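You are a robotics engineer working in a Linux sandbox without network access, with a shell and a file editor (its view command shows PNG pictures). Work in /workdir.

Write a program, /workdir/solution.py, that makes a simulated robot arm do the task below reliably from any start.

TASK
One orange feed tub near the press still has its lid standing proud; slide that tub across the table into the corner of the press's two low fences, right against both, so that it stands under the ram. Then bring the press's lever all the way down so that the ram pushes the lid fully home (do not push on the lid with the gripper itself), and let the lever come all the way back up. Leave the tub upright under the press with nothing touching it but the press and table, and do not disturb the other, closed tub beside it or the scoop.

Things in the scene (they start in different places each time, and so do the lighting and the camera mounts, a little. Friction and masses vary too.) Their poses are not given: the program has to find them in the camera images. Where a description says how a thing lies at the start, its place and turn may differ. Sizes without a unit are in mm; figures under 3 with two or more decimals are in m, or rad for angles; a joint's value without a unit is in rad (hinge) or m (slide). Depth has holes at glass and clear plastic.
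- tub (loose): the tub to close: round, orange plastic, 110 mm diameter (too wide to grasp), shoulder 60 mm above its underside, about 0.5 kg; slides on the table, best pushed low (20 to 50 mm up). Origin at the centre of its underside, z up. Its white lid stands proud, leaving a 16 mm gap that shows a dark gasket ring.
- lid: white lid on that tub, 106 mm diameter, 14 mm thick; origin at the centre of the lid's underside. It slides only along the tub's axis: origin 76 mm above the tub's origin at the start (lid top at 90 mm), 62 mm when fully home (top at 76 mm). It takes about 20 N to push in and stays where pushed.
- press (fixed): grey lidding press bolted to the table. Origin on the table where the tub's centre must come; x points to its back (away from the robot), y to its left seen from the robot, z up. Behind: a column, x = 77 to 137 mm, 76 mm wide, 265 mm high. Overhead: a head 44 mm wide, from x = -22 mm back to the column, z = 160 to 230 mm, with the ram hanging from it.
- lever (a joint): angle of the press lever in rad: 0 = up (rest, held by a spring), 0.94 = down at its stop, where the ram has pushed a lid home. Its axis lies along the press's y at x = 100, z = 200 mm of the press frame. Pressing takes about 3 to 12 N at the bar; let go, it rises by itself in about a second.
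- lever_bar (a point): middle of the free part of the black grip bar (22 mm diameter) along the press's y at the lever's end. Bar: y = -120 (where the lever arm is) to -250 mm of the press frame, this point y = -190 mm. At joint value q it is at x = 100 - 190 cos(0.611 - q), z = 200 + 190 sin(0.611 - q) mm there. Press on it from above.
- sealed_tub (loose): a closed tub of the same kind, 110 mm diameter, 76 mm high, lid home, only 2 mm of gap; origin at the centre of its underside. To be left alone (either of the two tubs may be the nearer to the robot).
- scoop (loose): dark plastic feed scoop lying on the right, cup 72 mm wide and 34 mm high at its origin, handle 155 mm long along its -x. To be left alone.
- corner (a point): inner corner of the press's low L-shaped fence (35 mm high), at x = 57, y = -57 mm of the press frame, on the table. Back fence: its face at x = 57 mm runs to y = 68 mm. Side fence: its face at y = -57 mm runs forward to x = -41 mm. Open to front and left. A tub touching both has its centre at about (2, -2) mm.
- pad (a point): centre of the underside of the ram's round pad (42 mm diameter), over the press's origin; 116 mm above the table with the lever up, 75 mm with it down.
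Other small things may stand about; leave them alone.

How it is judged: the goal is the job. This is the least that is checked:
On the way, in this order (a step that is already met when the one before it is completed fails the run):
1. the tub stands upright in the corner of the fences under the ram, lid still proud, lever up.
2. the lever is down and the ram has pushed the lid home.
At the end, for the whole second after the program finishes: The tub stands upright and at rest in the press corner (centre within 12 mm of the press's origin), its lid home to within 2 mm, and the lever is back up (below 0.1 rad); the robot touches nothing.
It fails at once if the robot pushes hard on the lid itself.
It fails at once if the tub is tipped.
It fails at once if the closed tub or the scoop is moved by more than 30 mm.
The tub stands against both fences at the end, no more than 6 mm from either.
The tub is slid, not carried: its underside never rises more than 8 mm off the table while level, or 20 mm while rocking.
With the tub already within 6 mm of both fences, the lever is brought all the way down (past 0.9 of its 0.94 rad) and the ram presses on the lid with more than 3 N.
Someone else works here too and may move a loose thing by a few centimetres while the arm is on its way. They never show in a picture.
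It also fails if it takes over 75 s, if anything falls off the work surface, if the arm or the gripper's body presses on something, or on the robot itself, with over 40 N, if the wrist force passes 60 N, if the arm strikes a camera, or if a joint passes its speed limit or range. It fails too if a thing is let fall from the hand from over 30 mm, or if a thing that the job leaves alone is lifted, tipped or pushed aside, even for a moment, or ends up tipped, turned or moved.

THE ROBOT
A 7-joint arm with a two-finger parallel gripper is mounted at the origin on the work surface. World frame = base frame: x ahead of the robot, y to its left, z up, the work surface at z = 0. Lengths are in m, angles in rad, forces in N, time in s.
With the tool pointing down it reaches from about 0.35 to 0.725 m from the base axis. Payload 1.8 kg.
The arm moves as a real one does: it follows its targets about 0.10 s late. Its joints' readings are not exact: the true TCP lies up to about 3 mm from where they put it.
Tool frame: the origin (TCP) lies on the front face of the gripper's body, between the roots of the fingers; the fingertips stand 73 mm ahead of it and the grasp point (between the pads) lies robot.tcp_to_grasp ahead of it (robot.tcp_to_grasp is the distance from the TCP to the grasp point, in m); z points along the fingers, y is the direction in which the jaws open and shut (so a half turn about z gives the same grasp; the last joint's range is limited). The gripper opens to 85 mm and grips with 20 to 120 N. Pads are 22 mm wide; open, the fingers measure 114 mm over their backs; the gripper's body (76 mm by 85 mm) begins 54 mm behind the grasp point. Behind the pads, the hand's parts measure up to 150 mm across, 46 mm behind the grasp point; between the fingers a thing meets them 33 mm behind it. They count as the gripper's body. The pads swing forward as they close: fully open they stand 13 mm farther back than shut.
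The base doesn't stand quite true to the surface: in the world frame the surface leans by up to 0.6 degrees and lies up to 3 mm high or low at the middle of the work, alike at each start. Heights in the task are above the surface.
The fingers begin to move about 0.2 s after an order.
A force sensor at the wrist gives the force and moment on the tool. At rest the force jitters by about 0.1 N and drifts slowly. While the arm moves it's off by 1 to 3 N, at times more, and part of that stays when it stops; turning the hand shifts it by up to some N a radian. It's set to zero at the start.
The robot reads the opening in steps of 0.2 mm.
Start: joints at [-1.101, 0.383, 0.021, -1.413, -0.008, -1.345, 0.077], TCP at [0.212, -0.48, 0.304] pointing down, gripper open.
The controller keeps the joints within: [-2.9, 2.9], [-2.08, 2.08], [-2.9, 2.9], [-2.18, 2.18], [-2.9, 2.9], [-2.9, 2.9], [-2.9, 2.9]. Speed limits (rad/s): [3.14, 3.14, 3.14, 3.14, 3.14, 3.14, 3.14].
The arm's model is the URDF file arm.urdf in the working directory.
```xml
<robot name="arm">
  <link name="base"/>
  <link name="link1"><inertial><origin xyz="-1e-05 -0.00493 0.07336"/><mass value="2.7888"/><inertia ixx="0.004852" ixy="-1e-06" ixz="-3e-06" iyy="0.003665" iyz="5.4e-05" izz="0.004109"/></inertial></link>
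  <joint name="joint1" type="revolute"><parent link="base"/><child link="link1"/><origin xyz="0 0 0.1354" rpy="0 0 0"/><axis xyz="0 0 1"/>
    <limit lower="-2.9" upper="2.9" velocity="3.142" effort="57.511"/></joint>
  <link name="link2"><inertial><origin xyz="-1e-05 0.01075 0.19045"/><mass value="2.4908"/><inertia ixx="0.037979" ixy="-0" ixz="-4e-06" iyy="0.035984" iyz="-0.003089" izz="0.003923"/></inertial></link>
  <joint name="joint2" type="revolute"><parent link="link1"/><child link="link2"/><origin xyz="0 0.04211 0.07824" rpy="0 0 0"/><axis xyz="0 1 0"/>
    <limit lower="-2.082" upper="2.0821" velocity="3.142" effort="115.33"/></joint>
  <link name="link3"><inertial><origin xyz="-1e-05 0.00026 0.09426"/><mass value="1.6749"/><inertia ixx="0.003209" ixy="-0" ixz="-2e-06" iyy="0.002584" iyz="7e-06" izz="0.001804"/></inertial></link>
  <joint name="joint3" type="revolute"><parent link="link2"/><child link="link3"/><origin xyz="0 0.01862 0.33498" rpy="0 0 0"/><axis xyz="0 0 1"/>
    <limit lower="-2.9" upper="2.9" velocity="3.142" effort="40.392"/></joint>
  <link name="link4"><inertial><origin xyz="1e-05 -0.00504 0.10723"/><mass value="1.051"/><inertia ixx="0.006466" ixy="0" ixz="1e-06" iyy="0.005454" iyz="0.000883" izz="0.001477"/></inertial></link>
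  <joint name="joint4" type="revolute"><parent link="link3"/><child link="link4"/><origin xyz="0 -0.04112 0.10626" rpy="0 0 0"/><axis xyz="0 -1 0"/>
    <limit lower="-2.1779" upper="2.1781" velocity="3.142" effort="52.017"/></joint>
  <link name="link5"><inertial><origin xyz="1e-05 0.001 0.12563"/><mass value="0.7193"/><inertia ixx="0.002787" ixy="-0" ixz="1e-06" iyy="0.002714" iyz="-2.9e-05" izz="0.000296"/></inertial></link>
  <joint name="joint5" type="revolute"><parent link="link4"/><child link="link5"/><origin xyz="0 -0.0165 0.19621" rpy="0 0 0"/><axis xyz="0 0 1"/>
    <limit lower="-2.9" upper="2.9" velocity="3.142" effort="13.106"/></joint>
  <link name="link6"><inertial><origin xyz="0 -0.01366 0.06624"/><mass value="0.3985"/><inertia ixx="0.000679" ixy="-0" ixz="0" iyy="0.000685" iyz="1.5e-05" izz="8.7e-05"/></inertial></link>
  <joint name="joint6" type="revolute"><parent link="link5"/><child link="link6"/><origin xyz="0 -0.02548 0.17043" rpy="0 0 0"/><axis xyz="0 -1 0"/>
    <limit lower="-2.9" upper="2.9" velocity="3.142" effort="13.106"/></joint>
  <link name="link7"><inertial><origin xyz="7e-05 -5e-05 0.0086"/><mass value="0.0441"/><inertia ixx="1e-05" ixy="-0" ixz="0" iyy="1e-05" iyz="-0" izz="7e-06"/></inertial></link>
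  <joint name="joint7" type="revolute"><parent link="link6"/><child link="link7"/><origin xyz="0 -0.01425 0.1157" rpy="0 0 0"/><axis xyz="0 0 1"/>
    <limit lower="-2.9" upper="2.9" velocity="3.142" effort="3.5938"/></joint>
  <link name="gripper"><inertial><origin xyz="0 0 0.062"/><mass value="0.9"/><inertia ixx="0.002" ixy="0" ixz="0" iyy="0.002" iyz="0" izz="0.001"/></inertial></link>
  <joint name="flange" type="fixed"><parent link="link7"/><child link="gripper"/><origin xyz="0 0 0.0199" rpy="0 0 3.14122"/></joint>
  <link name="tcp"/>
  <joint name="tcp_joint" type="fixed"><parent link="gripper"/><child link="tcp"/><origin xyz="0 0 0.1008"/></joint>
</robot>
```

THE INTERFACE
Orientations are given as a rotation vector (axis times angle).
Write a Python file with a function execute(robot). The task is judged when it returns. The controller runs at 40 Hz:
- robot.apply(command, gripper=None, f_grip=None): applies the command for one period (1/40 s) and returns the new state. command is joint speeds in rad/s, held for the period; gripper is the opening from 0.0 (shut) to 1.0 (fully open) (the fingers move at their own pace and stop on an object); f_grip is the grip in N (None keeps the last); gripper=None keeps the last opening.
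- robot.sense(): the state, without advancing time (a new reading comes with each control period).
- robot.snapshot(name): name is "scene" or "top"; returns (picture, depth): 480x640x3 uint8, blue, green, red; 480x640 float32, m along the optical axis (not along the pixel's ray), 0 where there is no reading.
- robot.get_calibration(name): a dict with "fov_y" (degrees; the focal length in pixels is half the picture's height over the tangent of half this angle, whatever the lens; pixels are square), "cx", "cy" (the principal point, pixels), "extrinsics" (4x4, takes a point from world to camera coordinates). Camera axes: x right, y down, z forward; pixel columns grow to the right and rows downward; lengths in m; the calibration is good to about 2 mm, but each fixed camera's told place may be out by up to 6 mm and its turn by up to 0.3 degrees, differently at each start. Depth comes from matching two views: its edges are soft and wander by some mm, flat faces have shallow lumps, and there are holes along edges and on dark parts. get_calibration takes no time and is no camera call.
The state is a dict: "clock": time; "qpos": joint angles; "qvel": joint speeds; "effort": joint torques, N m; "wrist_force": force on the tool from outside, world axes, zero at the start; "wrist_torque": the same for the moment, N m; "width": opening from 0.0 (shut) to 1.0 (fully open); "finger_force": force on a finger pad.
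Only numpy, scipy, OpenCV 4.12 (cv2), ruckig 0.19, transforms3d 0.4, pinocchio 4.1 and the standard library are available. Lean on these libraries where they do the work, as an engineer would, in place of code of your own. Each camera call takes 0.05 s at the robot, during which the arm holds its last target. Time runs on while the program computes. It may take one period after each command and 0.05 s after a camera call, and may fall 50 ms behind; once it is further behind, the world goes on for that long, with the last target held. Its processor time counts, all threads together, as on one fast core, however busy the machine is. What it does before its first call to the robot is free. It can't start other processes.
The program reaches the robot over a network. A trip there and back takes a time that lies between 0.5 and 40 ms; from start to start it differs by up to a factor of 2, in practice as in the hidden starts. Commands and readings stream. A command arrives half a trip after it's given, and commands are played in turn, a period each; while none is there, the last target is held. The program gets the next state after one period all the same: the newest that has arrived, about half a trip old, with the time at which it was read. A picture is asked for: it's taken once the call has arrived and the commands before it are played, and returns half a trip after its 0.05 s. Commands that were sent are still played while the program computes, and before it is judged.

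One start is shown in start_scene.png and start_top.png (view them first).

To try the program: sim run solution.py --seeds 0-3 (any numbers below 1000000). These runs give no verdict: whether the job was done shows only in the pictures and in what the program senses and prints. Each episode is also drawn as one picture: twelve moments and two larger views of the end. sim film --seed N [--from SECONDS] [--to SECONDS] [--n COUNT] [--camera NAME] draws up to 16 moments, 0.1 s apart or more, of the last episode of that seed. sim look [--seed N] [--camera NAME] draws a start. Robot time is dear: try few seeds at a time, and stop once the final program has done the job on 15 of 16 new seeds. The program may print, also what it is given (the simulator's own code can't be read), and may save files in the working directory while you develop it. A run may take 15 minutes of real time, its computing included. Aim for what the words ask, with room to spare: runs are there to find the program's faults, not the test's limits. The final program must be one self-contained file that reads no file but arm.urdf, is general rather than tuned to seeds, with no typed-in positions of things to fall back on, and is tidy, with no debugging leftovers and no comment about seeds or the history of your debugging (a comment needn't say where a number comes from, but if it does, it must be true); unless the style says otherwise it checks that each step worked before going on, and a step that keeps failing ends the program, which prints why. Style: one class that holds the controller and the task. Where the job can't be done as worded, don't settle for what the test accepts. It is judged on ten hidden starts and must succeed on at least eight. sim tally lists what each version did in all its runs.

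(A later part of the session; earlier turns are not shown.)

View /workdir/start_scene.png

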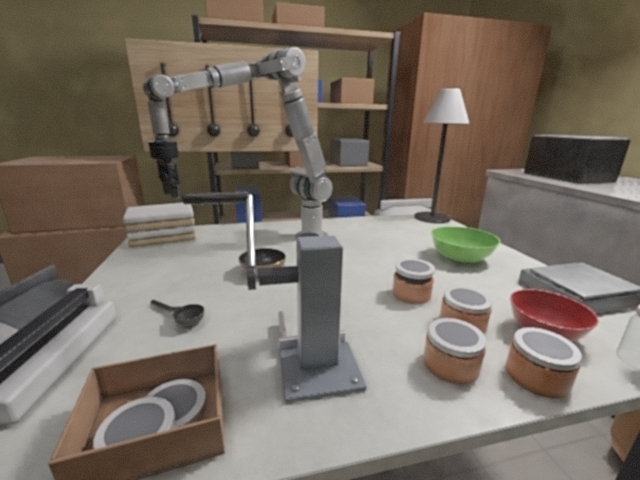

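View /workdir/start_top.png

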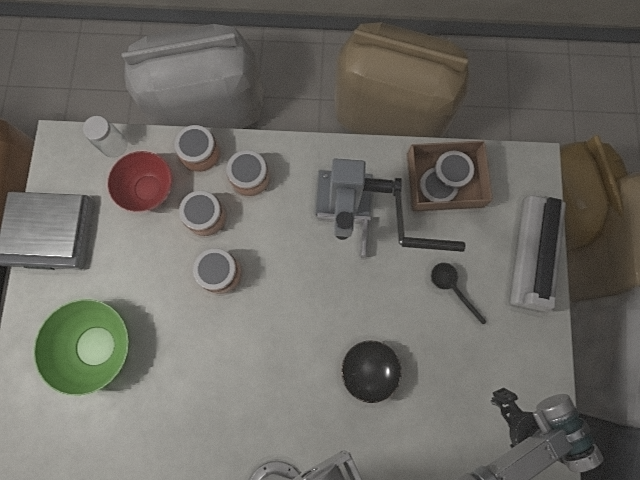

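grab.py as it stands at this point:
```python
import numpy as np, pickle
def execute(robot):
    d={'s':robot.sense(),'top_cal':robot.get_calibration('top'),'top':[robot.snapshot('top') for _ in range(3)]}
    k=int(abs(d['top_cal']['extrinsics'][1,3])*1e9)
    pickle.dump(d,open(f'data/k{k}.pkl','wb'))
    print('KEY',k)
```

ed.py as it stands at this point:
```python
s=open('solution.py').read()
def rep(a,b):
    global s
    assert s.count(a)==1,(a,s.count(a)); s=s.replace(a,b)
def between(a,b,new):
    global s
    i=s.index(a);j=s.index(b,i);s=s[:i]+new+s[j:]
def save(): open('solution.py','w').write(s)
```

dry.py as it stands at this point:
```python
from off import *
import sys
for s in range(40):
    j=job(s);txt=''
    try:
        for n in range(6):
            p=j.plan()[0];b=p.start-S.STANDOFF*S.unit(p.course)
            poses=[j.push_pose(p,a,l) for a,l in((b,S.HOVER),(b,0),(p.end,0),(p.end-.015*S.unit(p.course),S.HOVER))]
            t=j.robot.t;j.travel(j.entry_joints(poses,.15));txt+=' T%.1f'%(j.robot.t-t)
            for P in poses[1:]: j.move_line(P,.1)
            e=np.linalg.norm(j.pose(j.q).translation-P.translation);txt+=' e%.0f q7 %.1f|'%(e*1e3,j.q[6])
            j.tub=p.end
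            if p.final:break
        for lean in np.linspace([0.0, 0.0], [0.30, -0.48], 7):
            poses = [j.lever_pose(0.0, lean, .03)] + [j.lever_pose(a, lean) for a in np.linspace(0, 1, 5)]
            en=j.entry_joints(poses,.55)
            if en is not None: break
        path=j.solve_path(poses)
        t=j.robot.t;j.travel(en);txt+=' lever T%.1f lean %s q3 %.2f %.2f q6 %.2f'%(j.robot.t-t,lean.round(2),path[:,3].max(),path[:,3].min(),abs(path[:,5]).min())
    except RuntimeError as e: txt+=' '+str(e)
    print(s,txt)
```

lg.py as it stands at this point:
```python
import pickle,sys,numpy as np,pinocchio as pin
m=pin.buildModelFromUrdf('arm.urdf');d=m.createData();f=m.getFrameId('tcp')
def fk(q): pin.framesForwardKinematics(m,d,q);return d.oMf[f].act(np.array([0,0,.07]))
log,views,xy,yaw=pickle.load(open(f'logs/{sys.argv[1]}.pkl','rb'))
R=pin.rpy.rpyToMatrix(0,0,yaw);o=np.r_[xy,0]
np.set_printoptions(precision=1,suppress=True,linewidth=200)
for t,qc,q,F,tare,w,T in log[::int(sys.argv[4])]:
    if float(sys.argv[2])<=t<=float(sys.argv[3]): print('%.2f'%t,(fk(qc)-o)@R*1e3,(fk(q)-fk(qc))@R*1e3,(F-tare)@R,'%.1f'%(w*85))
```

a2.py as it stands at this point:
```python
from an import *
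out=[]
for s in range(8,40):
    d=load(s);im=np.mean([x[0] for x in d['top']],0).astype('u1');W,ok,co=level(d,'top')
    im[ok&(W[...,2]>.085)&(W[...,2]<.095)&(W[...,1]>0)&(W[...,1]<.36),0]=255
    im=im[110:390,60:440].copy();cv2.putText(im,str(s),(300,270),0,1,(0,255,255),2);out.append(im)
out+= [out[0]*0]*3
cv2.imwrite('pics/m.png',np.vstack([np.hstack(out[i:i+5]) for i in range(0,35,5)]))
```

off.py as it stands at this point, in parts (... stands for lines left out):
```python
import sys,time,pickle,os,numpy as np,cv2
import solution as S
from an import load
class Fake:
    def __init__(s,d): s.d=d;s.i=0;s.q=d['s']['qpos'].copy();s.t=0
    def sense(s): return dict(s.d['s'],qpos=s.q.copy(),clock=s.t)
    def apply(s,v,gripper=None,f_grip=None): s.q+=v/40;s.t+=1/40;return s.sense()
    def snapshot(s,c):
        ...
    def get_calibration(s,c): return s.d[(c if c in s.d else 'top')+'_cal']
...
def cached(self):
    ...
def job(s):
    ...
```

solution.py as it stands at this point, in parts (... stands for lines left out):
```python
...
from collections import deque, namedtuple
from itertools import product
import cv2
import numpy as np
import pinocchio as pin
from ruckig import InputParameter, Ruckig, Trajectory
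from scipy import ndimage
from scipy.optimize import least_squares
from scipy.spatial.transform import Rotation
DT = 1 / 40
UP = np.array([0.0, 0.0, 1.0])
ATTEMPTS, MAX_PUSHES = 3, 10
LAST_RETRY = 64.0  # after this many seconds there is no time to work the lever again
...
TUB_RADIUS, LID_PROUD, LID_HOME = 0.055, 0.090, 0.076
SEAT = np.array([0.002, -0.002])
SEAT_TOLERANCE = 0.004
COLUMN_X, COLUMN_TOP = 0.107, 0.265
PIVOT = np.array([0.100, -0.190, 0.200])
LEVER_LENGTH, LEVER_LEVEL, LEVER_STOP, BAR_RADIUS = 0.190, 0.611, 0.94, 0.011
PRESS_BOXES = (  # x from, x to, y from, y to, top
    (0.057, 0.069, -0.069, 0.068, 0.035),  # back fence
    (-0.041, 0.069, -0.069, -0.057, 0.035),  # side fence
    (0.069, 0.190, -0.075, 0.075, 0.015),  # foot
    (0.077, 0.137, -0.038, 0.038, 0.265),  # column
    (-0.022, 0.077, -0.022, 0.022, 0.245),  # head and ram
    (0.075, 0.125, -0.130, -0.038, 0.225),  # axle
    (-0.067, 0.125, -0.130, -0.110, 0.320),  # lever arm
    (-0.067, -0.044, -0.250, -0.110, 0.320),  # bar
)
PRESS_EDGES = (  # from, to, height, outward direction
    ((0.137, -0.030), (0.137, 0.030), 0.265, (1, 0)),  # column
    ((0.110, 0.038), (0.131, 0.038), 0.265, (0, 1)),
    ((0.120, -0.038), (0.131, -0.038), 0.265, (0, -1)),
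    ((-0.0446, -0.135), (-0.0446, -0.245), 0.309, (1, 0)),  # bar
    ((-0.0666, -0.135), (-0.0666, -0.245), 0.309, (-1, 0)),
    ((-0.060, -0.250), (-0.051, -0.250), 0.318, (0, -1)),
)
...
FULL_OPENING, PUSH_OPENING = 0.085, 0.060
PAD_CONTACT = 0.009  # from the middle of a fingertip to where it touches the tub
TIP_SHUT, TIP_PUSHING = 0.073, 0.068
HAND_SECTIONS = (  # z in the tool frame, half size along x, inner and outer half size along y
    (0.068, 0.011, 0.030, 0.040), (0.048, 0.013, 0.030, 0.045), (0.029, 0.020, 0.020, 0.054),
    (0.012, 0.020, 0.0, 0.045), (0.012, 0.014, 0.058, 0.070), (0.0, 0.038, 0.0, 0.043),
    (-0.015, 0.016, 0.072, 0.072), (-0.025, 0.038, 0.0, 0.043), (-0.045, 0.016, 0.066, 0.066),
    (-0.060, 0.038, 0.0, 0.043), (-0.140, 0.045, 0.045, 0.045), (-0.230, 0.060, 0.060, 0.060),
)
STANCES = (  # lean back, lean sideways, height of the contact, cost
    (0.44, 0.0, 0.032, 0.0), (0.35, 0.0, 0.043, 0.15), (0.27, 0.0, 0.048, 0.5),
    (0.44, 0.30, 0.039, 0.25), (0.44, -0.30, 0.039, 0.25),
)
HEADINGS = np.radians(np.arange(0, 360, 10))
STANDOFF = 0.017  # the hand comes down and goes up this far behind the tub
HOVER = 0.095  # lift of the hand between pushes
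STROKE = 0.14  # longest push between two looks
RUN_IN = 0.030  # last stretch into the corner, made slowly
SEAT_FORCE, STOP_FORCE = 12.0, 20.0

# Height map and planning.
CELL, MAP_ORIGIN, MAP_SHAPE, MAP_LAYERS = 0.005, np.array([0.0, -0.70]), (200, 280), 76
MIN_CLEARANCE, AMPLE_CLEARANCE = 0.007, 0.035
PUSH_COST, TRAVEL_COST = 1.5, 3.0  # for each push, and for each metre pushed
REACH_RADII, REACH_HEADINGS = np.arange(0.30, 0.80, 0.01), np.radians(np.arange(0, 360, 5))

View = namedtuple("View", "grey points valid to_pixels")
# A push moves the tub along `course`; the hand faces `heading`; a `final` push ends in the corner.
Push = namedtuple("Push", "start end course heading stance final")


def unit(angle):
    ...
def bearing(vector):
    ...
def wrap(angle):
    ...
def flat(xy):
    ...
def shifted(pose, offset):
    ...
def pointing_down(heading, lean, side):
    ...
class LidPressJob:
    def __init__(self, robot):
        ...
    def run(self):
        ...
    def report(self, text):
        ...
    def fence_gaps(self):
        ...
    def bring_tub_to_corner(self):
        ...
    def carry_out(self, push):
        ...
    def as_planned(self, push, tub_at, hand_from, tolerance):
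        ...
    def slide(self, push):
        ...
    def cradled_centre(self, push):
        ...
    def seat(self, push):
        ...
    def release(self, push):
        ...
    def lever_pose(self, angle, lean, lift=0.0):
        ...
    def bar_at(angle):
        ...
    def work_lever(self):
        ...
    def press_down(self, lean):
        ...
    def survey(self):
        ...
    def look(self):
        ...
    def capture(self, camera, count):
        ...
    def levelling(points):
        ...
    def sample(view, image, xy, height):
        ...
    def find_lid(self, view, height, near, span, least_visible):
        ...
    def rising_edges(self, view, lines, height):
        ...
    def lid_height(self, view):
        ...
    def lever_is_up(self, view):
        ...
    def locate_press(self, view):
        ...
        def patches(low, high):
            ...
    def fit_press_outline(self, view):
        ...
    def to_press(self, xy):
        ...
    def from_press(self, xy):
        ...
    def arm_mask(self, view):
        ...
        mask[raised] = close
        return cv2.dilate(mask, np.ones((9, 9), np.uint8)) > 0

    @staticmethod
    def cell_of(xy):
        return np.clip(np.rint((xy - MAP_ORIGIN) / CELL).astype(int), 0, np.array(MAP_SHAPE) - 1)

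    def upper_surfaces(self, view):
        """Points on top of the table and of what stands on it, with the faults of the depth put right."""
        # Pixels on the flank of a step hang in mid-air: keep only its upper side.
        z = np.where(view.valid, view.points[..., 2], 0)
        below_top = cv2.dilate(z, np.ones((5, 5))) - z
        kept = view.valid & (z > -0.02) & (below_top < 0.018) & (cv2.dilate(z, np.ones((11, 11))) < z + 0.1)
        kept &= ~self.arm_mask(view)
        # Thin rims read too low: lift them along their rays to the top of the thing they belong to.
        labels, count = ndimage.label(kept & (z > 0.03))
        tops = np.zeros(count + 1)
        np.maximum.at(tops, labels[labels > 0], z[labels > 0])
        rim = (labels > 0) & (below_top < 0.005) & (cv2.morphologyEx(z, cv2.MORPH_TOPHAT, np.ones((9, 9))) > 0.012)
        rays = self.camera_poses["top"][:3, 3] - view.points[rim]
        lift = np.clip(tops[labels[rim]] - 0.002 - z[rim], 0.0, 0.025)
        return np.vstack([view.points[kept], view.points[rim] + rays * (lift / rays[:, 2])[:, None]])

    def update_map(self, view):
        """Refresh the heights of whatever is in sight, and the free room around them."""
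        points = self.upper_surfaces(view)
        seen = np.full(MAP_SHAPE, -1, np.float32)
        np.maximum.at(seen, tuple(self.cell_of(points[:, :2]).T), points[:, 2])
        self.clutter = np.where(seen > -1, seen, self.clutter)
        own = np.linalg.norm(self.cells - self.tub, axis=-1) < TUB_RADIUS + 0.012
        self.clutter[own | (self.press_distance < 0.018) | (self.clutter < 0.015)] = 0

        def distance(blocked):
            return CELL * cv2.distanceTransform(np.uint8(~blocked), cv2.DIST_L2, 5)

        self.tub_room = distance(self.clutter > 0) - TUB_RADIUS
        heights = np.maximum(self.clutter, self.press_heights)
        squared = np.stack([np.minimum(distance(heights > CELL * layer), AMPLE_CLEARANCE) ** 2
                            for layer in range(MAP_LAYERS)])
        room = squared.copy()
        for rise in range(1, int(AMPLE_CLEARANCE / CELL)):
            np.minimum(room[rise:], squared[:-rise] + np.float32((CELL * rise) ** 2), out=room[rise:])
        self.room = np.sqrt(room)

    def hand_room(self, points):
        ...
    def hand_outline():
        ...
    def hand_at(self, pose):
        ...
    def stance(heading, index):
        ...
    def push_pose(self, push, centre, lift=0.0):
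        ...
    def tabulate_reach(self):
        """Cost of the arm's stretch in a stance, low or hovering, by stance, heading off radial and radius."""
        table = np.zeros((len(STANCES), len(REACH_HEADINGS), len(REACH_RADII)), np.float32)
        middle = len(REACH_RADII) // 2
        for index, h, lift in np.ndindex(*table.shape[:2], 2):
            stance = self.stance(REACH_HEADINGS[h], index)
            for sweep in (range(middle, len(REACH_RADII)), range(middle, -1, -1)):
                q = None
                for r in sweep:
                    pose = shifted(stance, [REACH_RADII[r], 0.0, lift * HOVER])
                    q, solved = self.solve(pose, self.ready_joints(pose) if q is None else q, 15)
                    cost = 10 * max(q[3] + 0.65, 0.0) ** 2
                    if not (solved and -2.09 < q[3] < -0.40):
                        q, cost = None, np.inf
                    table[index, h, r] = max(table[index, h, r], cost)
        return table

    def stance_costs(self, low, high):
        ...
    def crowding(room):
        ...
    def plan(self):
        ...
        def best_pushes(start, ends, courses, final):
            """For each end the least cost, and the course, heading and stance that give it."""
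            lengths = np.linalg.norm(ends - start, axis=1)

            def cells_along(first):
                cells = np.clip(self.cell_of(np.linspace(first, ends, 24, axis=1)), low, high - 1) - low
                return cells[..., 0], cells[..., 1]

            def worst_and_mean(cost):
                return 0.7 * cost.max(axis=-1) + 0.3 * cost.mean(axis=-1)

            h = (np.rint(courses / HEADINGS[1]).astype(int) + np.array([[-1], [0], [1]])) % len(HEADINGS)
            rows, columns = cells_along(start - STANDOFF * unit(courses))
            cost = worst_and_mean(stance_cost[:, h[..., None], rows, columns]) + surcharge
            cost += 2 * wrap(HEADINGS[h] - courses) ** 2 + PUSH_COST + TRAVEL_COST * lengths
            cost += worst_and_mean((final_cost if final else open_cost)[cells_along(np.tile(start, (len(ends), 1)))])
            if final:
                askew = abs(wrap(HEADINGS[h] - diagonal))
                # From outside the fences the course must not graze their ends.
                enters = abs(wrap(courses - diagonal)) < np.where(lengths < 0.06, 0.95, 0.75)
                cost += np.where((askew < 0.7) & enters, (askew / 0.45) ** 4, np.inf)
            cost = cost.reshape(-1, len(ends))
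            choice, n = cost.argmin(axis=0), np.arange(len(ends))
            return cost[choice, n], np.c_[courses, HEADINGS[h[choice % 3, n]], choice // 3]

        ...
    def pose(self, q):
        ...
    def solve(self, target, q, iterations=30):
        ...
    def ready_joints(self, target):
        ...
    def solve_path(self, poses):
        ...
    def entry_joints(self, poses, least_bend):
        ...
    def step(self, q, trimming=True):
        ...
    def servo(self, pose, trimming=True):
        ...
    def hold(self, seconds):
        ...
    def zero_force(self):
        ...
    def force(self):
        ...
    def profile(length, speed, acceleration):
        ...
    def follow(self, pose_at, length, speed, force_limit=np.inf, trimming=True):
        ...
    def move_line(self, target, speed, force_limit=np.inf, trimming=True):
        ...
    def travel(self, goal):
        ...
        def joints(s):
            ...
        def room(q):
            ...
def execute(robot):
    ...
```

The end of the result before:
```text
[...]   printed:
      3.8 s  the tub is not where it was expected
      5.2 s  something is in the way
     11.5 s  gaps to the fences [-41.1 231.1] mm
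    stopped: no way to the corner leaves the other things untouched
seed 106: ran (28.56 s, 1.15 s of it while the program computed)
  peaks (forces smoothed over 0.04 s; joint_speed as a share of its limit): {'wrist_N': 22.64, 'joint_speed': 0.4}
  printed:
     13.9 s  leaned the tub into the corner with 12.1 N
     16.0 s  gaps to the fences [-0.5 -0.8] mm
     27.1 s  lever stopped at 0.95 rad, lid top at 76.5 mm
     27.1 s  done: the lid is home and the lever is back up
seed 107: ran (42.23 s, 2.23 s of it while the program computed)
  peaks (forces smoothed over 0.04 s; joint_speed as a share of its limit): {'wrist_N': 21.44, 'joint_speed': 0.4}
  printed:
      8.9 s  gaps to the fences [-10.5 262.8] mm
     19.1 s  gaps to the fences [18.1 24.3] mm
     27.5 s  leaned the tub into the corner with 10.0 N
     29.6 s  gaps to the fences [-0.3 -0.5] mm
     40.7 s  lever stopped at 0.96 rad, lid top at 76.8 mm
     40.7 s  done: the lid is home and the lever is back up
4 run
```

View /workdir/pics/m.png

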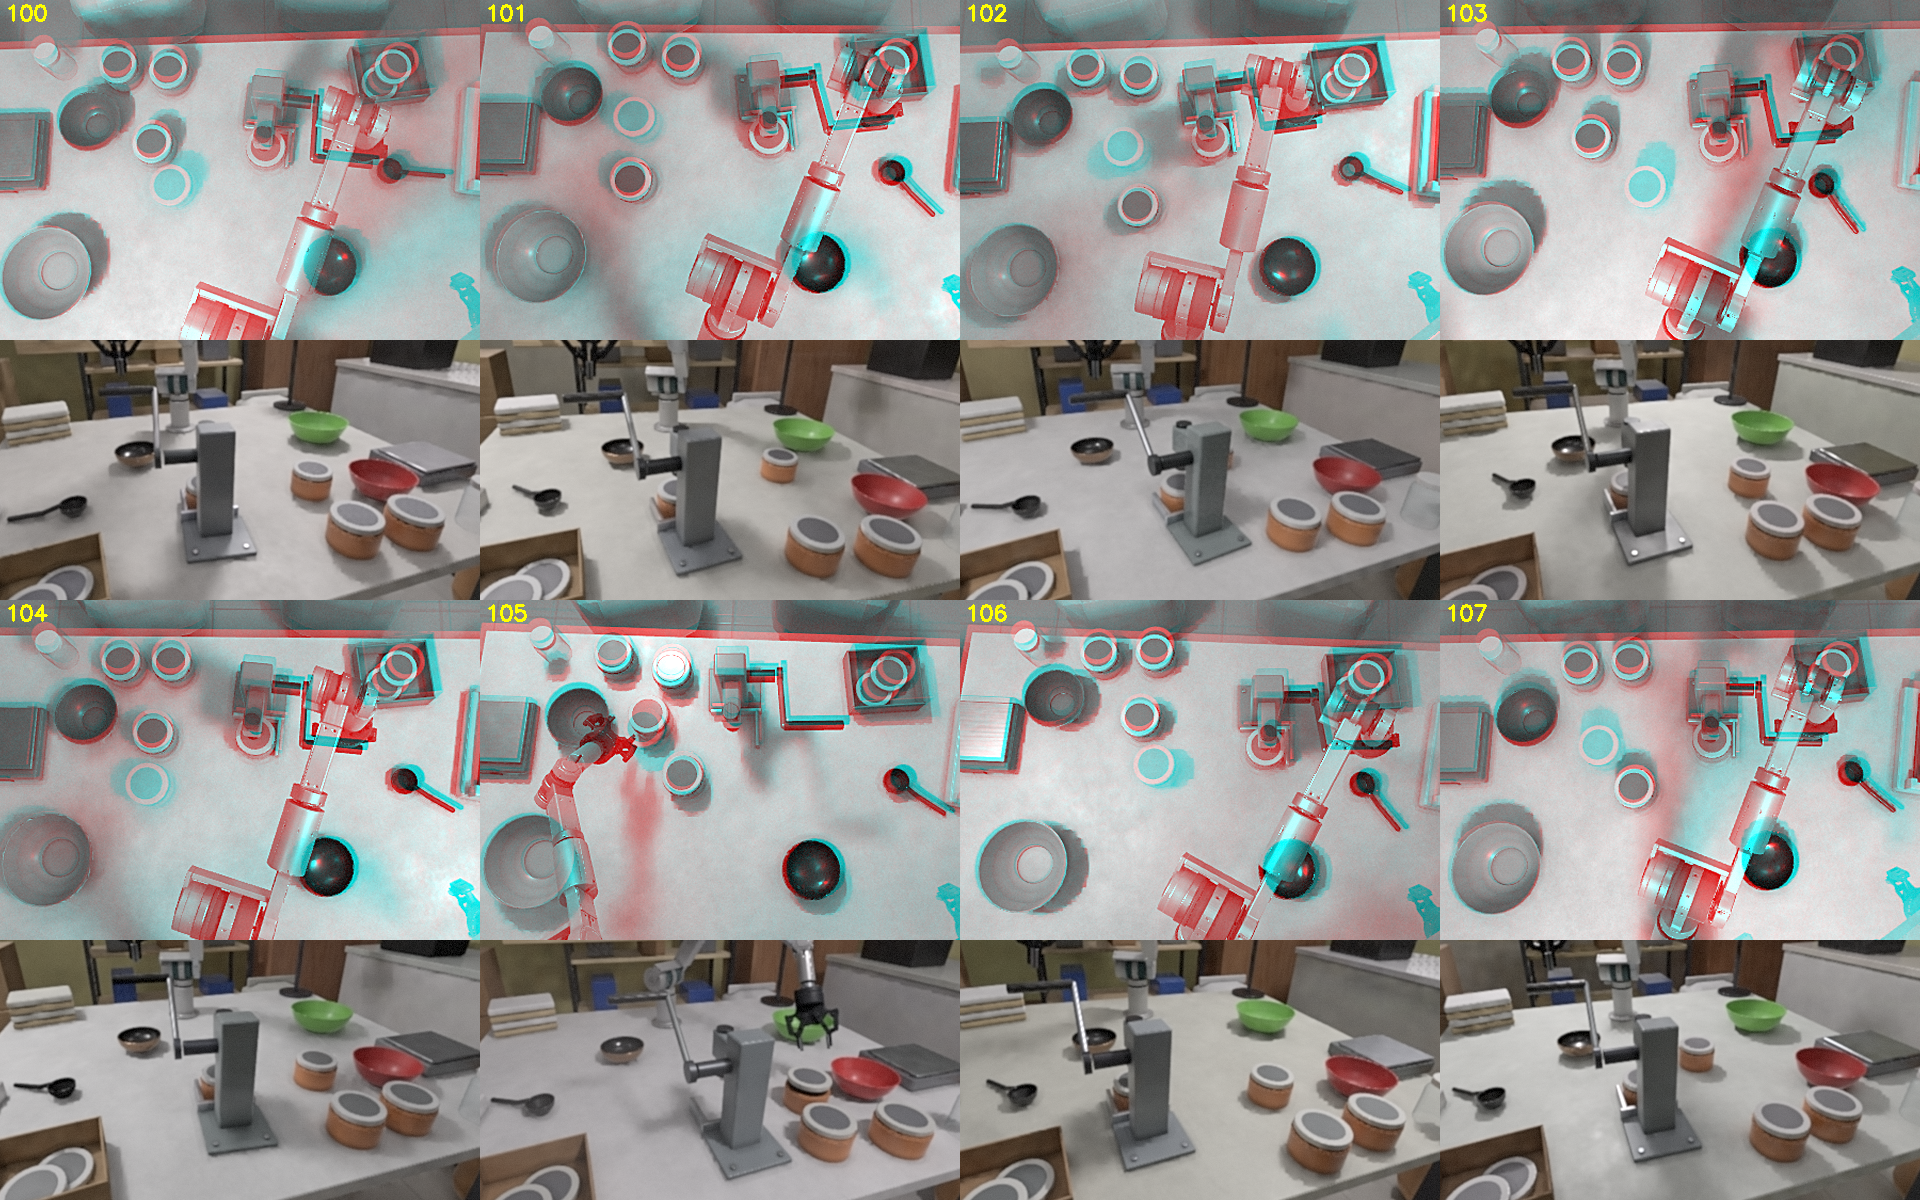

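```bash
cd /workdir; cat solution.py tail.txt > dbg.py; sim run dbg.py --seeds 105 | tee out.txt; cat > mp.py <<'E'
import pickle,sys,numpy as np,cv2,solution as S
log,views,xy,yaw=pickle.load(open(f'logs/{sys.argv[1]}.pkl','rb'));o=[]
for t,g,c,tub in views[:8]:
    img=cv2.resize(cv2.applyColorMap(np.clip(c.astype('f4')/.12*255,0,255).astype('u1'),cv2.COLORMAP_TURBO),None,fx=4,fy=4,interpolation=0)
    px=lambda p:tuple(((p-S.MAP_ORIGIN)/S.CELL*4+2)[::-1].astype(int).tolist())
    cv2.circle(img,px(tub),44,(255,255,255));cv2.circle(img,px(xy),44,(0,255,255))
    img=img[280:720,480:960][::-1,::-1].copy();cv2.putText(img,'%.1f'%t,(5,430),0,1,(255,255,255),2);o.append(img)
while len(o)%4:o.append(o[0]*0)
cv2.imwrite('pics/m.png',np.vstack([np.hstack(o[i:i+4]) for i in range(0,len(o),4)]))
E
python3 mp.py $(grep KEY out.txt | awk '{print $2}')
```

View /workdir/pics/m.png

```text
seed 105: ran (12.96 s, 1.8 s of it while the program computed)
  peaks (forces smoothed over 0.04 s; joint_speed as a share of its limit): {'wrist_N': 5.97, 'joint_speed': 0.41}; upsets: ['tub was moved 29 mm at 3.1 s']
  printed:
      0.0 s  plan c-72 h-63 s3 L41 | c-93 h-93 s1 L195 | c-25 h-33 s1 L5
      3.8 s     look tub(press) [ 15.9 257.5] bias [-3.7 -4.8] F [ 0.1 -0.6 -0. ]
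      3.8 s  the tub is not where it was expected
      3.8 s  plan c-61 h-53 s3 L50 | c-93 h-83 s3 L30 | c-115 h-103 s3 L81 | c-102 h-103 s2 L91 | c-55 h-43 s2 L23
      5.2 s     look tub(press) [ 15.9 257.3] bias [-3.7 -4.8] F [-0.4 -0.7  0.1]
      5.2 s  something is in the way
      5.2 s  plan c-48 h-43 s3 L38 | c-93 h-83 s3 L45 | c-115 h-103 s3 L81 | c-102 h-103 s2 L91 | c-55 h-43 s2 L23
      6.7 s     look tub(press) [ 16.  257.3] bias [-3.7 -4.8] F [-0.1 -0.8 -0.2]
      8.3 s     look tub(press) [ 15.9 257.4] bias [-3.7 -4.8] F [-0.3  0.1 -0. ]
      9.8 s     look tub(press) [ 43.1 229.1] bias [-3.7 -4.8] F [-1.4  1.  -2.2]
     11.5 s  gaps to the fences [-41.1 231.1] mm
    stopped: no way to the corner leaves the other things untouched
    KEY 0.661_-0.000
seed 105 drawn, picture: /workdir/pics/film_61_105.png
1 run
```

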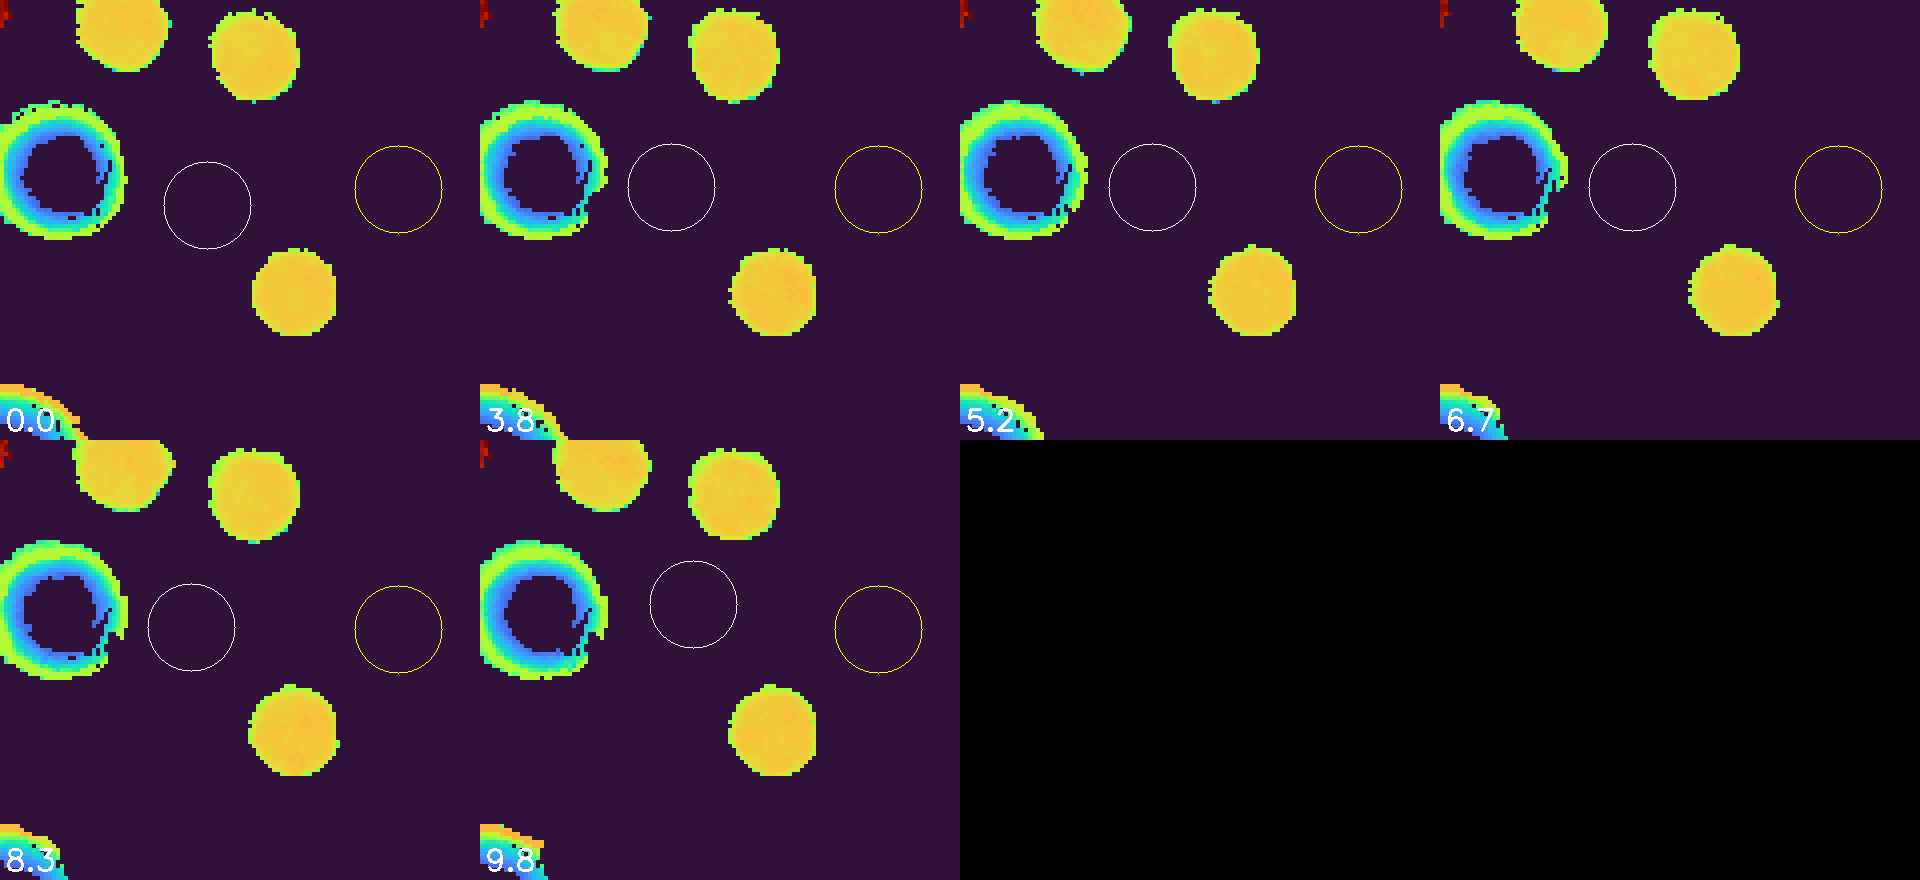

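```bash
cd /workdir; k=$(sim run grab.py --seeds 105 | grep KEY | awk '{print $2}'); mv data/k$k.pkl data/s40.pkl
cat > mc.py <<'E'
from off import *
from multiprocessing import Pool
def one(s):
    rng=np.random.default_rng(s);j=job(s);t0=j.tub.copy();res=[]
    far=np.linalg.norm(t0)>.6
    for tr in range(8 if far else 3):
        while True:
            j.tub=t0+S.unit(rng.uniform(0,7))*rng.uniform(.015,.035)
            if j.tub_room[tuple(j.cell_of(j.tub))]>.012:break
        n=0;j.barred=[];mn=1;tp=time.process_time()
        try:
            for it in range(10):
                p=j.plan()[0];b=p.start-S.STANDOFF*S.unit(p.course)
                poses=[j.push_pose(p,a,l) for a,l in((b,S.HOVER),(b,0),(p.end,0),(p.end,S.HOVER))]
                if j.entry_joints(poses,.15) is None: j.barred.append((p.stance,round(p.heading/S.HEADINGS[1])));continue
                H=j.hand_at(j.stance(p.heading,p.stance));mn=min(mn,min(j.hand_room(H+S.flat(a)) for a in np.linspace(b,p.end,30)))
                j.barred=[];n+=1;j.tub=p.end+rng.normal(0,.002,2)
                if p.final:break
            else:n=-99
        except RuntimeError: n=-1-n
        res.append((n,round(mn*1e3),time.process_time()-tp))
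    return res
job(0)
with Pool(4) as P: R=P.map(one,range(41),1)
for s,r in enumerate(R):
    if any(n<0 or n>3 or m<10 for n,m,t in r): print(s,[(n,m) for n,m,t in r])
w=np.array([[np.mean([n<0 for n,m,t in r]),np.mean([n>4 for n,m,t in r]),np.mean([m<10 for n,m,t in r]),max(t for n,m,t in r)] for r in R]);print('fail, >4 pushes, tight',w.mean(0)[:3].round(3),'max cpu',w[:,3].max())
E
export OMP_NUM_THREADS=1 OPENBLAS_NUM_THREADS=1; sed -i 's/^import solution as S/cv2.setNumThreads(0)\nimport solution as S/' off.py; echo before; python3 mc.py
python3 - <<'E'
from ed import *
rep("(0.44, -0.30, 0.039, 0.25),\n","(0.44, -0.30, 0.039, 0.25), (0.46, 0.45, 0.038, 0.6),\n")
rep("+ np.array([[-1], [0], [1]])) % len(HEADINGS)","+ np.arange(-2, 3)[:, None]) % len(HEADINGS)")
rep("cost += 2 * wrap(HEADINGS[h] - courses) ** 2 + PUSH_COST + TRAVEL_COST * lengths","slant = abs(wrap(HEADINGS[h] - courses))\n            cost += np.where(slant < MAX_SLANT, (slant / 0.36) ** 4, np.inf) + PUSH_COST + TRAVEL_COST * lengths")
rep("h[choice % 3, n]], choice // 3]","h[choice % len(h), n]], choice // len(h)]")
rep("STANDOFF = 0.017","MAX_SLANT = 0.40  # largest angle between the hand's heading and the tub's course\nSTANDOFF = 0.017")
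rep("cost = 10 * max(q[3] + 0.65, 0.0) ** 2","cost = 20 * max(q[3] + 0.65, 0.0) ** 2")
rep("q[3] < -0.40)","q[3] < -0.33)")
rep("np.arange(0.30, 0.80, 0.01)","np.arange(0.30, 0.84, 0.01)")
between("    def upper_surfaces","        # Pixels on the flank",'''    def upper_surfaces(self, view, usable):
        """Points on top of the table and of what stands on it, with the faults of the depth put right."""
''')
rep("""        kept = view.valid & (z > -0.02) & (below_top < 0.018) & (cv2.dilate(z, np.ones((11, 11))) < z + 0.1)
        kept &= ~self.arm_mask(view)
""","""        kept = usable & (below_top < 0.018) & (cv2.dilate(z, np.ones((11, 11))) < z + 0.1)
""")
between("    def update_map","        own = ",'''    def update_map(self, view):
        """Enter the things that have come or gone in the height map, and work out the free room around them."""
        usable = view.valid & ~self.arm_mask(view)
        # A cell is emptied only when the camera sees well past its top; hidden cells keep their height.
        filled = self.clutter > 0
        pixels = np.c_[self.cells[filled], self.clutter[filled], np.ones(filled.sum())] @ view.to_pixels.T
        skyline = cv2.dilate(np.where(usable, view.points[..., 2], 1), np.ones((7, 7)))
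        behind = ndimage.map_coordinates(skyline, (pixels[:, 1::-1] / pixels[:, 2:]).T, order=0, cval=1)
        self.clutter[filled] *= behind > self.clutter[filled] / 3
        # Only what stands clear of the things already known is new, so noise does not fatten them.
        points = self.upper_surfaces(view, usable)
        seen = np.zeros(MAP_SHAPE, np.float32)
        np.maximum.at(seen, tuple(self.cell_of(points[:, :2]).T), points[:, 2])
        self.clutter = np.where(seen > cv2.dilate(self.clutter, np.ones((3, 3))) + 0.015, seen, self.clutter)
''')
rep("self.clutter[own | (self.press_distance < 0.018) | (self.clutter < 0.015)] = 0","self.clutter[own | (self.press_distance < 0.018)] = 0")
save()
E
rm data/reach*; echo after; python3 mc.py
```

```text
before
1 [(-1, 1000), (6, 16), (6, 7), (6, 9), (6, 9), (-1, 1000), (5, 7), (-1, 1000)]
2 [(5, 15), (3, 11), (4, 21), (2, 25), (3, 21), (1, 10), (2, 22), (2, 20)]
6 [(4, 16), (-1, 1000), (4, 7)]
12 [(2, 7), (3, 5), (3, 5), (3, 15), (2, 15), (3, 15), (3, 15), (3, 7)]
13 [(3, 14), (3, 10), (2, 10), (-2, 20), (-1, 1000), (4, 11), (-1, 1000), (3, 14)]
40 [(2, 14), (3, 11), (3, 11), (3, 12), (3, 11), (5, 11), (3, 11), (3, 11)]
fail, >4 pushes, tight [0.026 0.021 0.033] max cpu 3.549431203
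after
reach 10.97165322303772
1 [(7, 7), (5, 9), (7, 9), (6, 9), (6, 10), (6, 9), (5, 11), (5, 11)]
2 [(4, 14), (1, 10), (3, 21), (3, 18), (2, 25), (3, 18), (1, 10), (2, 25)]
6 [(4, 18), (-1, 1000), (4, 7)]
12 [(2, 7), (3, 5), (3, 5), (3, 15), (2, 15), (3, 15), (3, 15), (3, 7)]
13 [(2, 15), (2, 14), (4, 10), (2, 22), (2, 25), (4, 16), (2, 20), (3, 14)]
24 [(2, 22), (2, 19), (3, 26), (2, 23), (2, 23), (2, 23), (3, 23), (3, 7)]
40 [(2, 14), (3, 11), (4, 9), (3, 12), (3, 12), (3, 17), (3, 12), (3, 10)]
fail, >4 pushes, tight [0.008 0.024 0.042] max cpu 4.103518284
```

```bash
cd /workdir; export OMP_NUM_THREADS=1 OPENBLAS_NUM_THREADS=1; python3 off.py | sed 's/ q3 [0-9.]* q6 [0-9.]*//g' | awk -F'|' 'NF>2'; python3 dry.py | grep -v lever; cat solution.py tail.txt > dbg.py; sim run dbg.py --seeds 105 | tee out.txt;python3 mp.py $(grep KEY out.txt | awk '{print $2}')
```

View /workdir/pics/m.png

```text
0 0.2 0.3 [ 0.625 -0.072] -6 [-4. -1.]  | c-84 h-84 s2 L313 room 22/20 | c-71 h-64 s0 L35 room 25/168
1 0.2 0.6 [0.598 0.017] 8 [ 3. -6.]  | c105 h102 s2 L50 room 11/29 | c146 h142 s2 L101 room 29/33 | c-129 h-118 s2 L262 room 18/24 | c-70 h-58 s4 L221 room 29/42 | c37 h42 s0 L106 room 21/27 | c-14 h-28 s2 L61 room 11/27
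2 0.2 0.9 [ 0.61  -0.141] -6 [-6.  3.]  | c-92 h-74 s2 L383 room 10/35 | c-55 h-54 s0 L23 room 26/172
3 0.2 0.2 [ 0.594 -0.103] 7 [-0.  2.]  | c-105 h-107 s1 L286 room 22/38 | c-56 h-57 s0 L49 room 22/174
6 0.2 0.8 [ 0.641 -0.057] 1 [ 2. -0.]  | c-130 h-121 s2 L145 room 18/24 | c-71 h-71 s0 L223 room 33/43 | c38 h29 s0 L96 room 35/37 | c-5 h-21 s1 L70 room 18/35
10 0.2 0.4 [ 0.621 -0.096] -9 [-0. -0.]  | c-59 h-51 s0 L80 room 26/36 | c-85 h-71 s1 L319 room 18/35
11 0.2 0.2 [ 0.605 -0.082] -11 [-0.  0.]  | c-102 h-109 s2 L113 room 21/35 | c-40 h-49 s0 L311 room 27/110
12 0.2 0.6 [0.597 0.032] -6 [-0. -0.]  | c-98 h-84 s0 L53 room 35/20 | c-91 h-94 s2 L121 room 20/14 | c-35 h-34 s2 L6 room 7/40
13 0.2 0.4 [ 0.655 -0.049] 0 [-0.  0.]  | c-40 h-30 s1 L40 room 11/35 | c-97 h-80 s1 L257 room 18/46 | c-64 h-60 s0 L41 room 26/138
16 0.2 0.2 [ 0.631 -0.15 ] 5 [-0. -0.]  | c-119 h-115 s1 L183 room 31/31 | c-60 h-55 s4 L260 room 22/71
18 0.2 0.2 [ 0.642 -0.007] -6 [-0.  0.]  | c-101 h-94 s1 L106 room 26/19 | c-28 h-34 s2 L199 room 11/22
19 0.2 0.2 [0.617 0.011] -4 [-0.  0.]  | c-86 h-86 s0 L100 room 34/40 | c-49 h-46 s0 L194 room 25/37
22 0.2 0.2 [ 0.601 -0.101] 8 [ 0. -0.]  | c-95 h-88 s0 L292 room 35/40 | c-60 h-58 s0 L62 room 29/179
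23 0.2 0.3 [ 0.658 -0.039] -5 [0. 0.]  | c-64 h-55 s1 L78 room 21/47 | c-108 h-95 s3 L195 room 35/44 | c-45 h-45 s0 L48 room 25/128
24 0.2 0.5 [ 0.637 -0.039] 5 [ 0. -0.]  | c-92 h-85 s1 L41 room 33/70 | c-122 h-105 s3 L201 room 33/73 | c-32 h-35 s0 L50 room 24/108
25 0.2 0.4 [ 0.614 -0.143] 3 [ 0. -0.]  | c-109 h-93 s2 L316 room 23/31 | c-52 h-53 s0 L48 room 25/149
28 0.2 0.3 [ 0.645 -0.067] -11 [-0. -0.]  | c-45 h-39 s0 L80 room 26/35 | c-83 h-69 s1 L306 room 14/26
32 0.2 0.2 [ 0.588 -0.017] 2 [0. 0.]  | c-100 h-92 s0 L106 room 34/35 | c-54 h-52 s0 L179 room 29/50
33 0.2 0.2 [ 0.615 -0.09 ] -11 [0. 0.]  | c-43 h-29 s1 L54 room 28/31 | c-85 h-69 s1 L309 room 19/51
36 0.2 0.2 [ 0.648 -0.043] 6 [0. 0.]  | c-101 h-96 s1 L215 room 25/35 | c-42 h-36 s0 L37 room 22/106
37 0.2 0.2 [ 0.639 -0.091] -4 [0. 0.]  | c-98 h-96 s0 L84 room 35/37 | c-60 h-56 s0 L288 room 26/32
seed 105: ran (55.43 s, 3.66 s of it while the program computed)
  peaks (forces smoothed over 0.04 s; joint_speed as a share of its limit): {'wrist_N': 22.09, 'joint_speed': 0.53}; upsets: ['tub was moved 29 mm at 3.2 s']
  printed:
      0.0 s  plan c-72 h-53 s3 L41 | c-93 h-93 s1 L195 | c-25 h-33 s1 L5
      3.9 s     look tub(press) [ 16.  257.3] bias [-3.7 -4.8] F [-0.5 -0.9  0.2]
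      3.9 s  the tub is not where it was expected
      3.9 s  plan c-49 h-33 s3 L39 | c-93 h-83 s2 L60 | c-120 h-103 s3 L67 | c-102 h-103 s1 L91 | c-55 h-43 s2 L23
      5.7 s     look tub(press) [ 15.9 257.4] bias [-3.7 -4.8] F [-0.3 -0.7 -0.1]
      7.3 s     look tub(press) [ 15.9 257.3] bias [-3.7 -4.8] F [ 0.1 -0.1 -0.1]
      8.8 s     look tub(press) [ 43.6 229.6] bias [-3.7 -4.8] F [-1.2  1.4 -2.1]
     10.6 s  gaps to the fences [-41.6 231.6] mm
     10.6 s  plan c-95 h-73 s2 L61 | c-120 h-103 s3 L67 | c-102 h-103 s1 L91 | c-55 h-43 s2 L23
     12.8 s     look tub(press) [ 43.3 229.9] bias [-5. -7.] F [ 0.4  0.2 -0.1]
     14.4 s     look tub(press) [ 43.3 229.9] bias [-5. -7.] F [0.1 0.1 0.1]
     16.2 s     look tub(press) [ 39.5 168.8] bias [-5. -7.] F [ 0.5  2.4 -1.6]
     17.9 s  gaps to the fences [-37.5 170.8] mm
     17.9 s  plan c-120 h-103 s3 L68 | c-102 h-103 s1 L91 | c-55 h-43 s2 L23
     19.5 s     look tub(press) [ 39.5 169. ] bias [-5.4 -8.6] F [-0.1 -0.2 -0.4]
     21.1 s     look tub(press) [ 39.6 169. ] bias [-5.4 -8.6] F [ 0.1 -0.1 -0.1]
     22.9 s     look tub(press) [  3.8 105.9] bias [-5.4 -8.6] F [-0.   2.5 -1.6]
     24.6 s  gaps to the fences [ -1.8 107.9] mm
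     24.6 s  plan c-102 h-103 s1 L87 | c-55 h-43 s2 L23
     26.2 s     look tub(press) [  5.6 108. ] bias [-3.  -8.2] F [ 0.  -0.3 -0.1]
     27.8 s     look tub(press) [  5.7 108. ] bias [-3.  -8.2] F [0.  0.1 0.3]
     29.9 s     look tub(press) [-12.2  21.5] bias [-3.  -8.2] F [ 1.1  2.2 -1.8]
     31.7 s  gaps to the fences [14.2 23.5] mm
     31.7 s  plan c-65 h-53 s2 L22
     33.4 s     look tub(press) [-12.2  21.5] bias [-4.8 -9.3] F [ 0.6 -0.1  0.2]
     35.1 s     look tub(press) [-12.1  21.4] bias [-4.8 -9.3] F [-0.2 -0.1 -0.1]
     40.9 s  leaned the tub into the corner with 11.6 N
     43.0 s     look tub(press) [ 3.1 -1.8] bias [-4.8 -9.3] F [0.2 0.2 0.3]
     43.0 s  gaps to the fences [-1.1  0.2] mm
     45.5 s     look tub(press) [ 3.1 -1.9] bias [-4.8 -9.3] F [-0.3  0.6 -0.4]
     51.0 s     bottom (np.float64(0.9618405914785928), np.True_) lean [ 0.05 -0.08] tip [ -87.7 -191.   148.1] F [-12.    4.7  16.8]
     53.9 s     look tub(press) [ 3.2 -2.1] bias [-4.8 -9.3] F [ 0.2 -0.1 -0.2]
     53.9 s  lever stopped at 0.96 rad, lid top at 77.5 mm
     53.9 s  done: the lid is home and the lever is back up
    KEY 0.661_-0.000
seed 105 drawn, picture: /workdir/pics/film_63_105.png
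1 run
```

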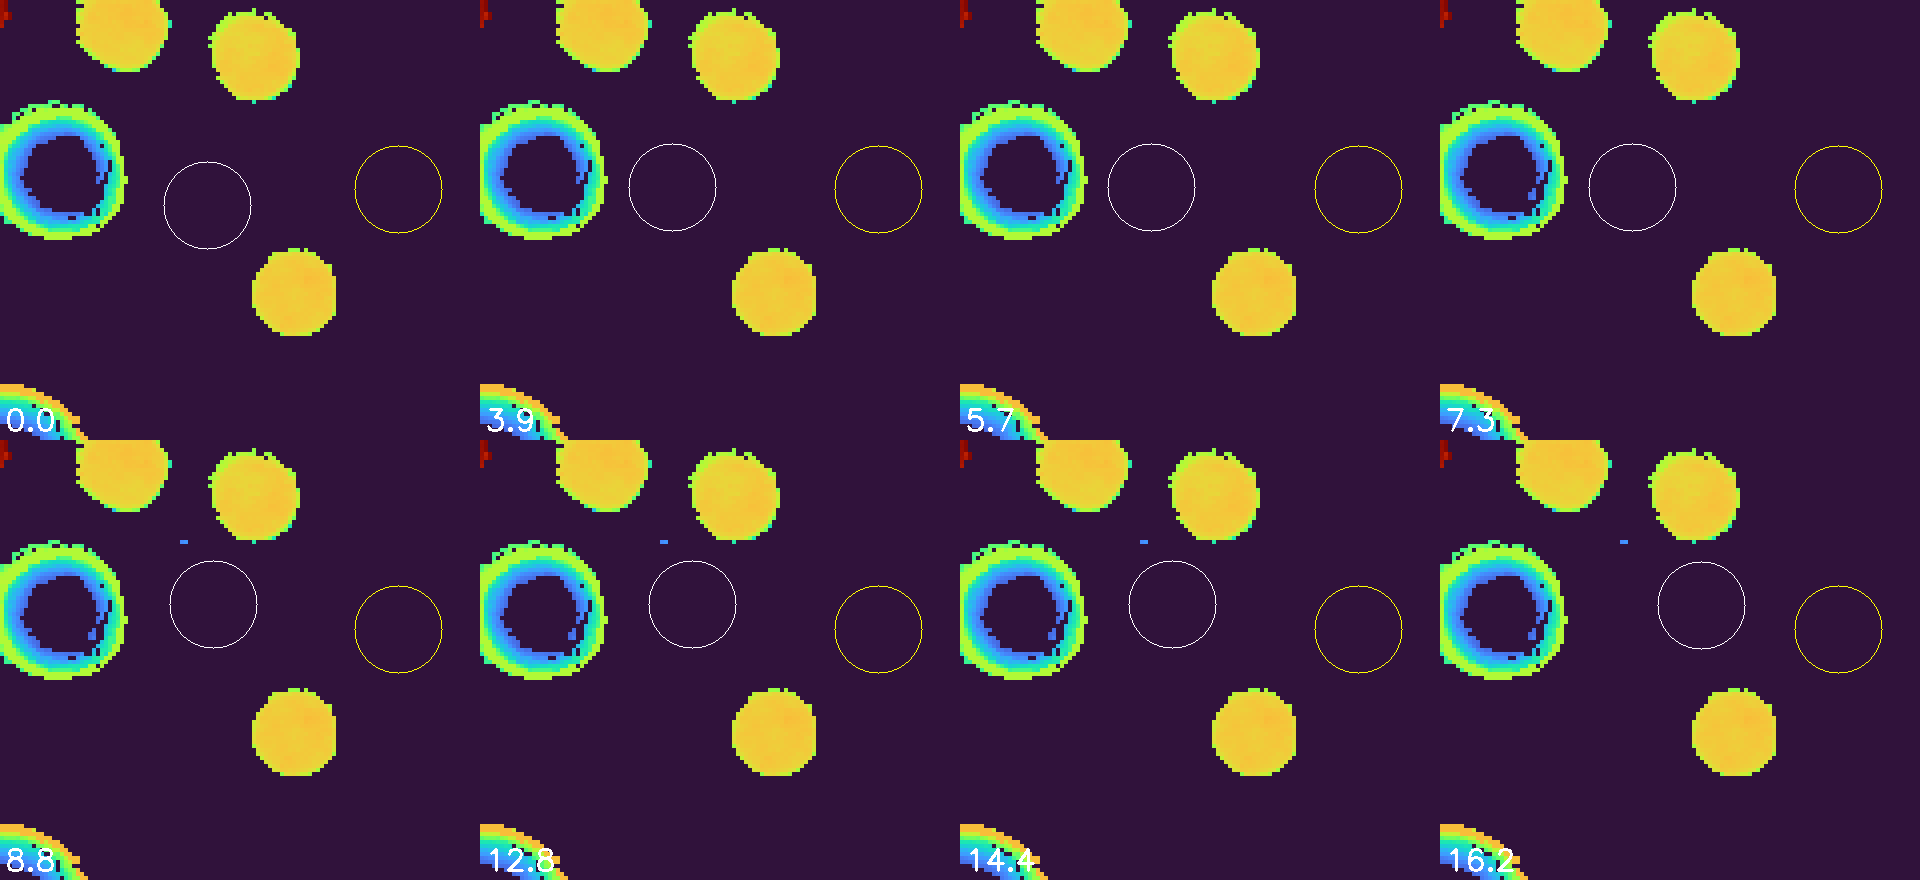

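```bash
cd /workdir; export OMP_NUM_THREADS=1 OPENBLAS_NUM_THREADS=1; python3 - <<'E'
from ed import *
rep(" (0.46, 0.45, 0.038, 0.6),\n","\n")
rep("behind > self.clutter[filled] / 3","behind > np.maximum(self.clutter[filled] / 3, 0.01)")
rep("""        self.clutter = np.where(seen > cv2.dilate(self.clutter, np.ones((3, 3))) + 0.015, seen, self.clutter)
""","""        patches = ndimage.label(seen > cv2.dilate(self.clutter, np.ones((3, 3))) + 0.015, np.ones((3, 3)))[0]
        new = (patches > 0) & (np.bincount(patches.ravel())[patches] > 5)
        self.clutter[new] = seen[new]
""")
rep("# Only what stands clear of the things already known is new, so noise does not fatten them.","# Only patches that stand clear of the things already known are new; the rest is noise.")
save()
E
python3 mc.py; python3 dry.py | grep -v lever; awk 'length>120' solution.py
```

```text
reach 8.334142923355103
1 [(-1, 1000), (5, 7), (6, 7), (7, 9), (6, 9), (6, 10), (6, 9), (5, 11)]
2 [(4, 14), (1, 10), (3, 21), (3, 18), (2, 25), (3, 18), (1, 10), (2, 25)]
6 [(4, 16), (-1, 1000), (4, 7)]
12 [(2, 7), (3, 5), (3, 5), (3, 15), (2, 15), (3, 15), (3, 15), (3, 7)]
13 [(2, 15), (2, 14), (4, 10), (2, 22), (2, 25), (4, 16), (2, 20), (3, 14)]
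40 [(2, 14), (3, 11), (4, 9), (3, 11), (3, 12), (3, 15), (3, 11), (3, 10)]
fail, >4 pushes, tight [0.011 0.021 0.039] max cpu 3.2929892260000004
```

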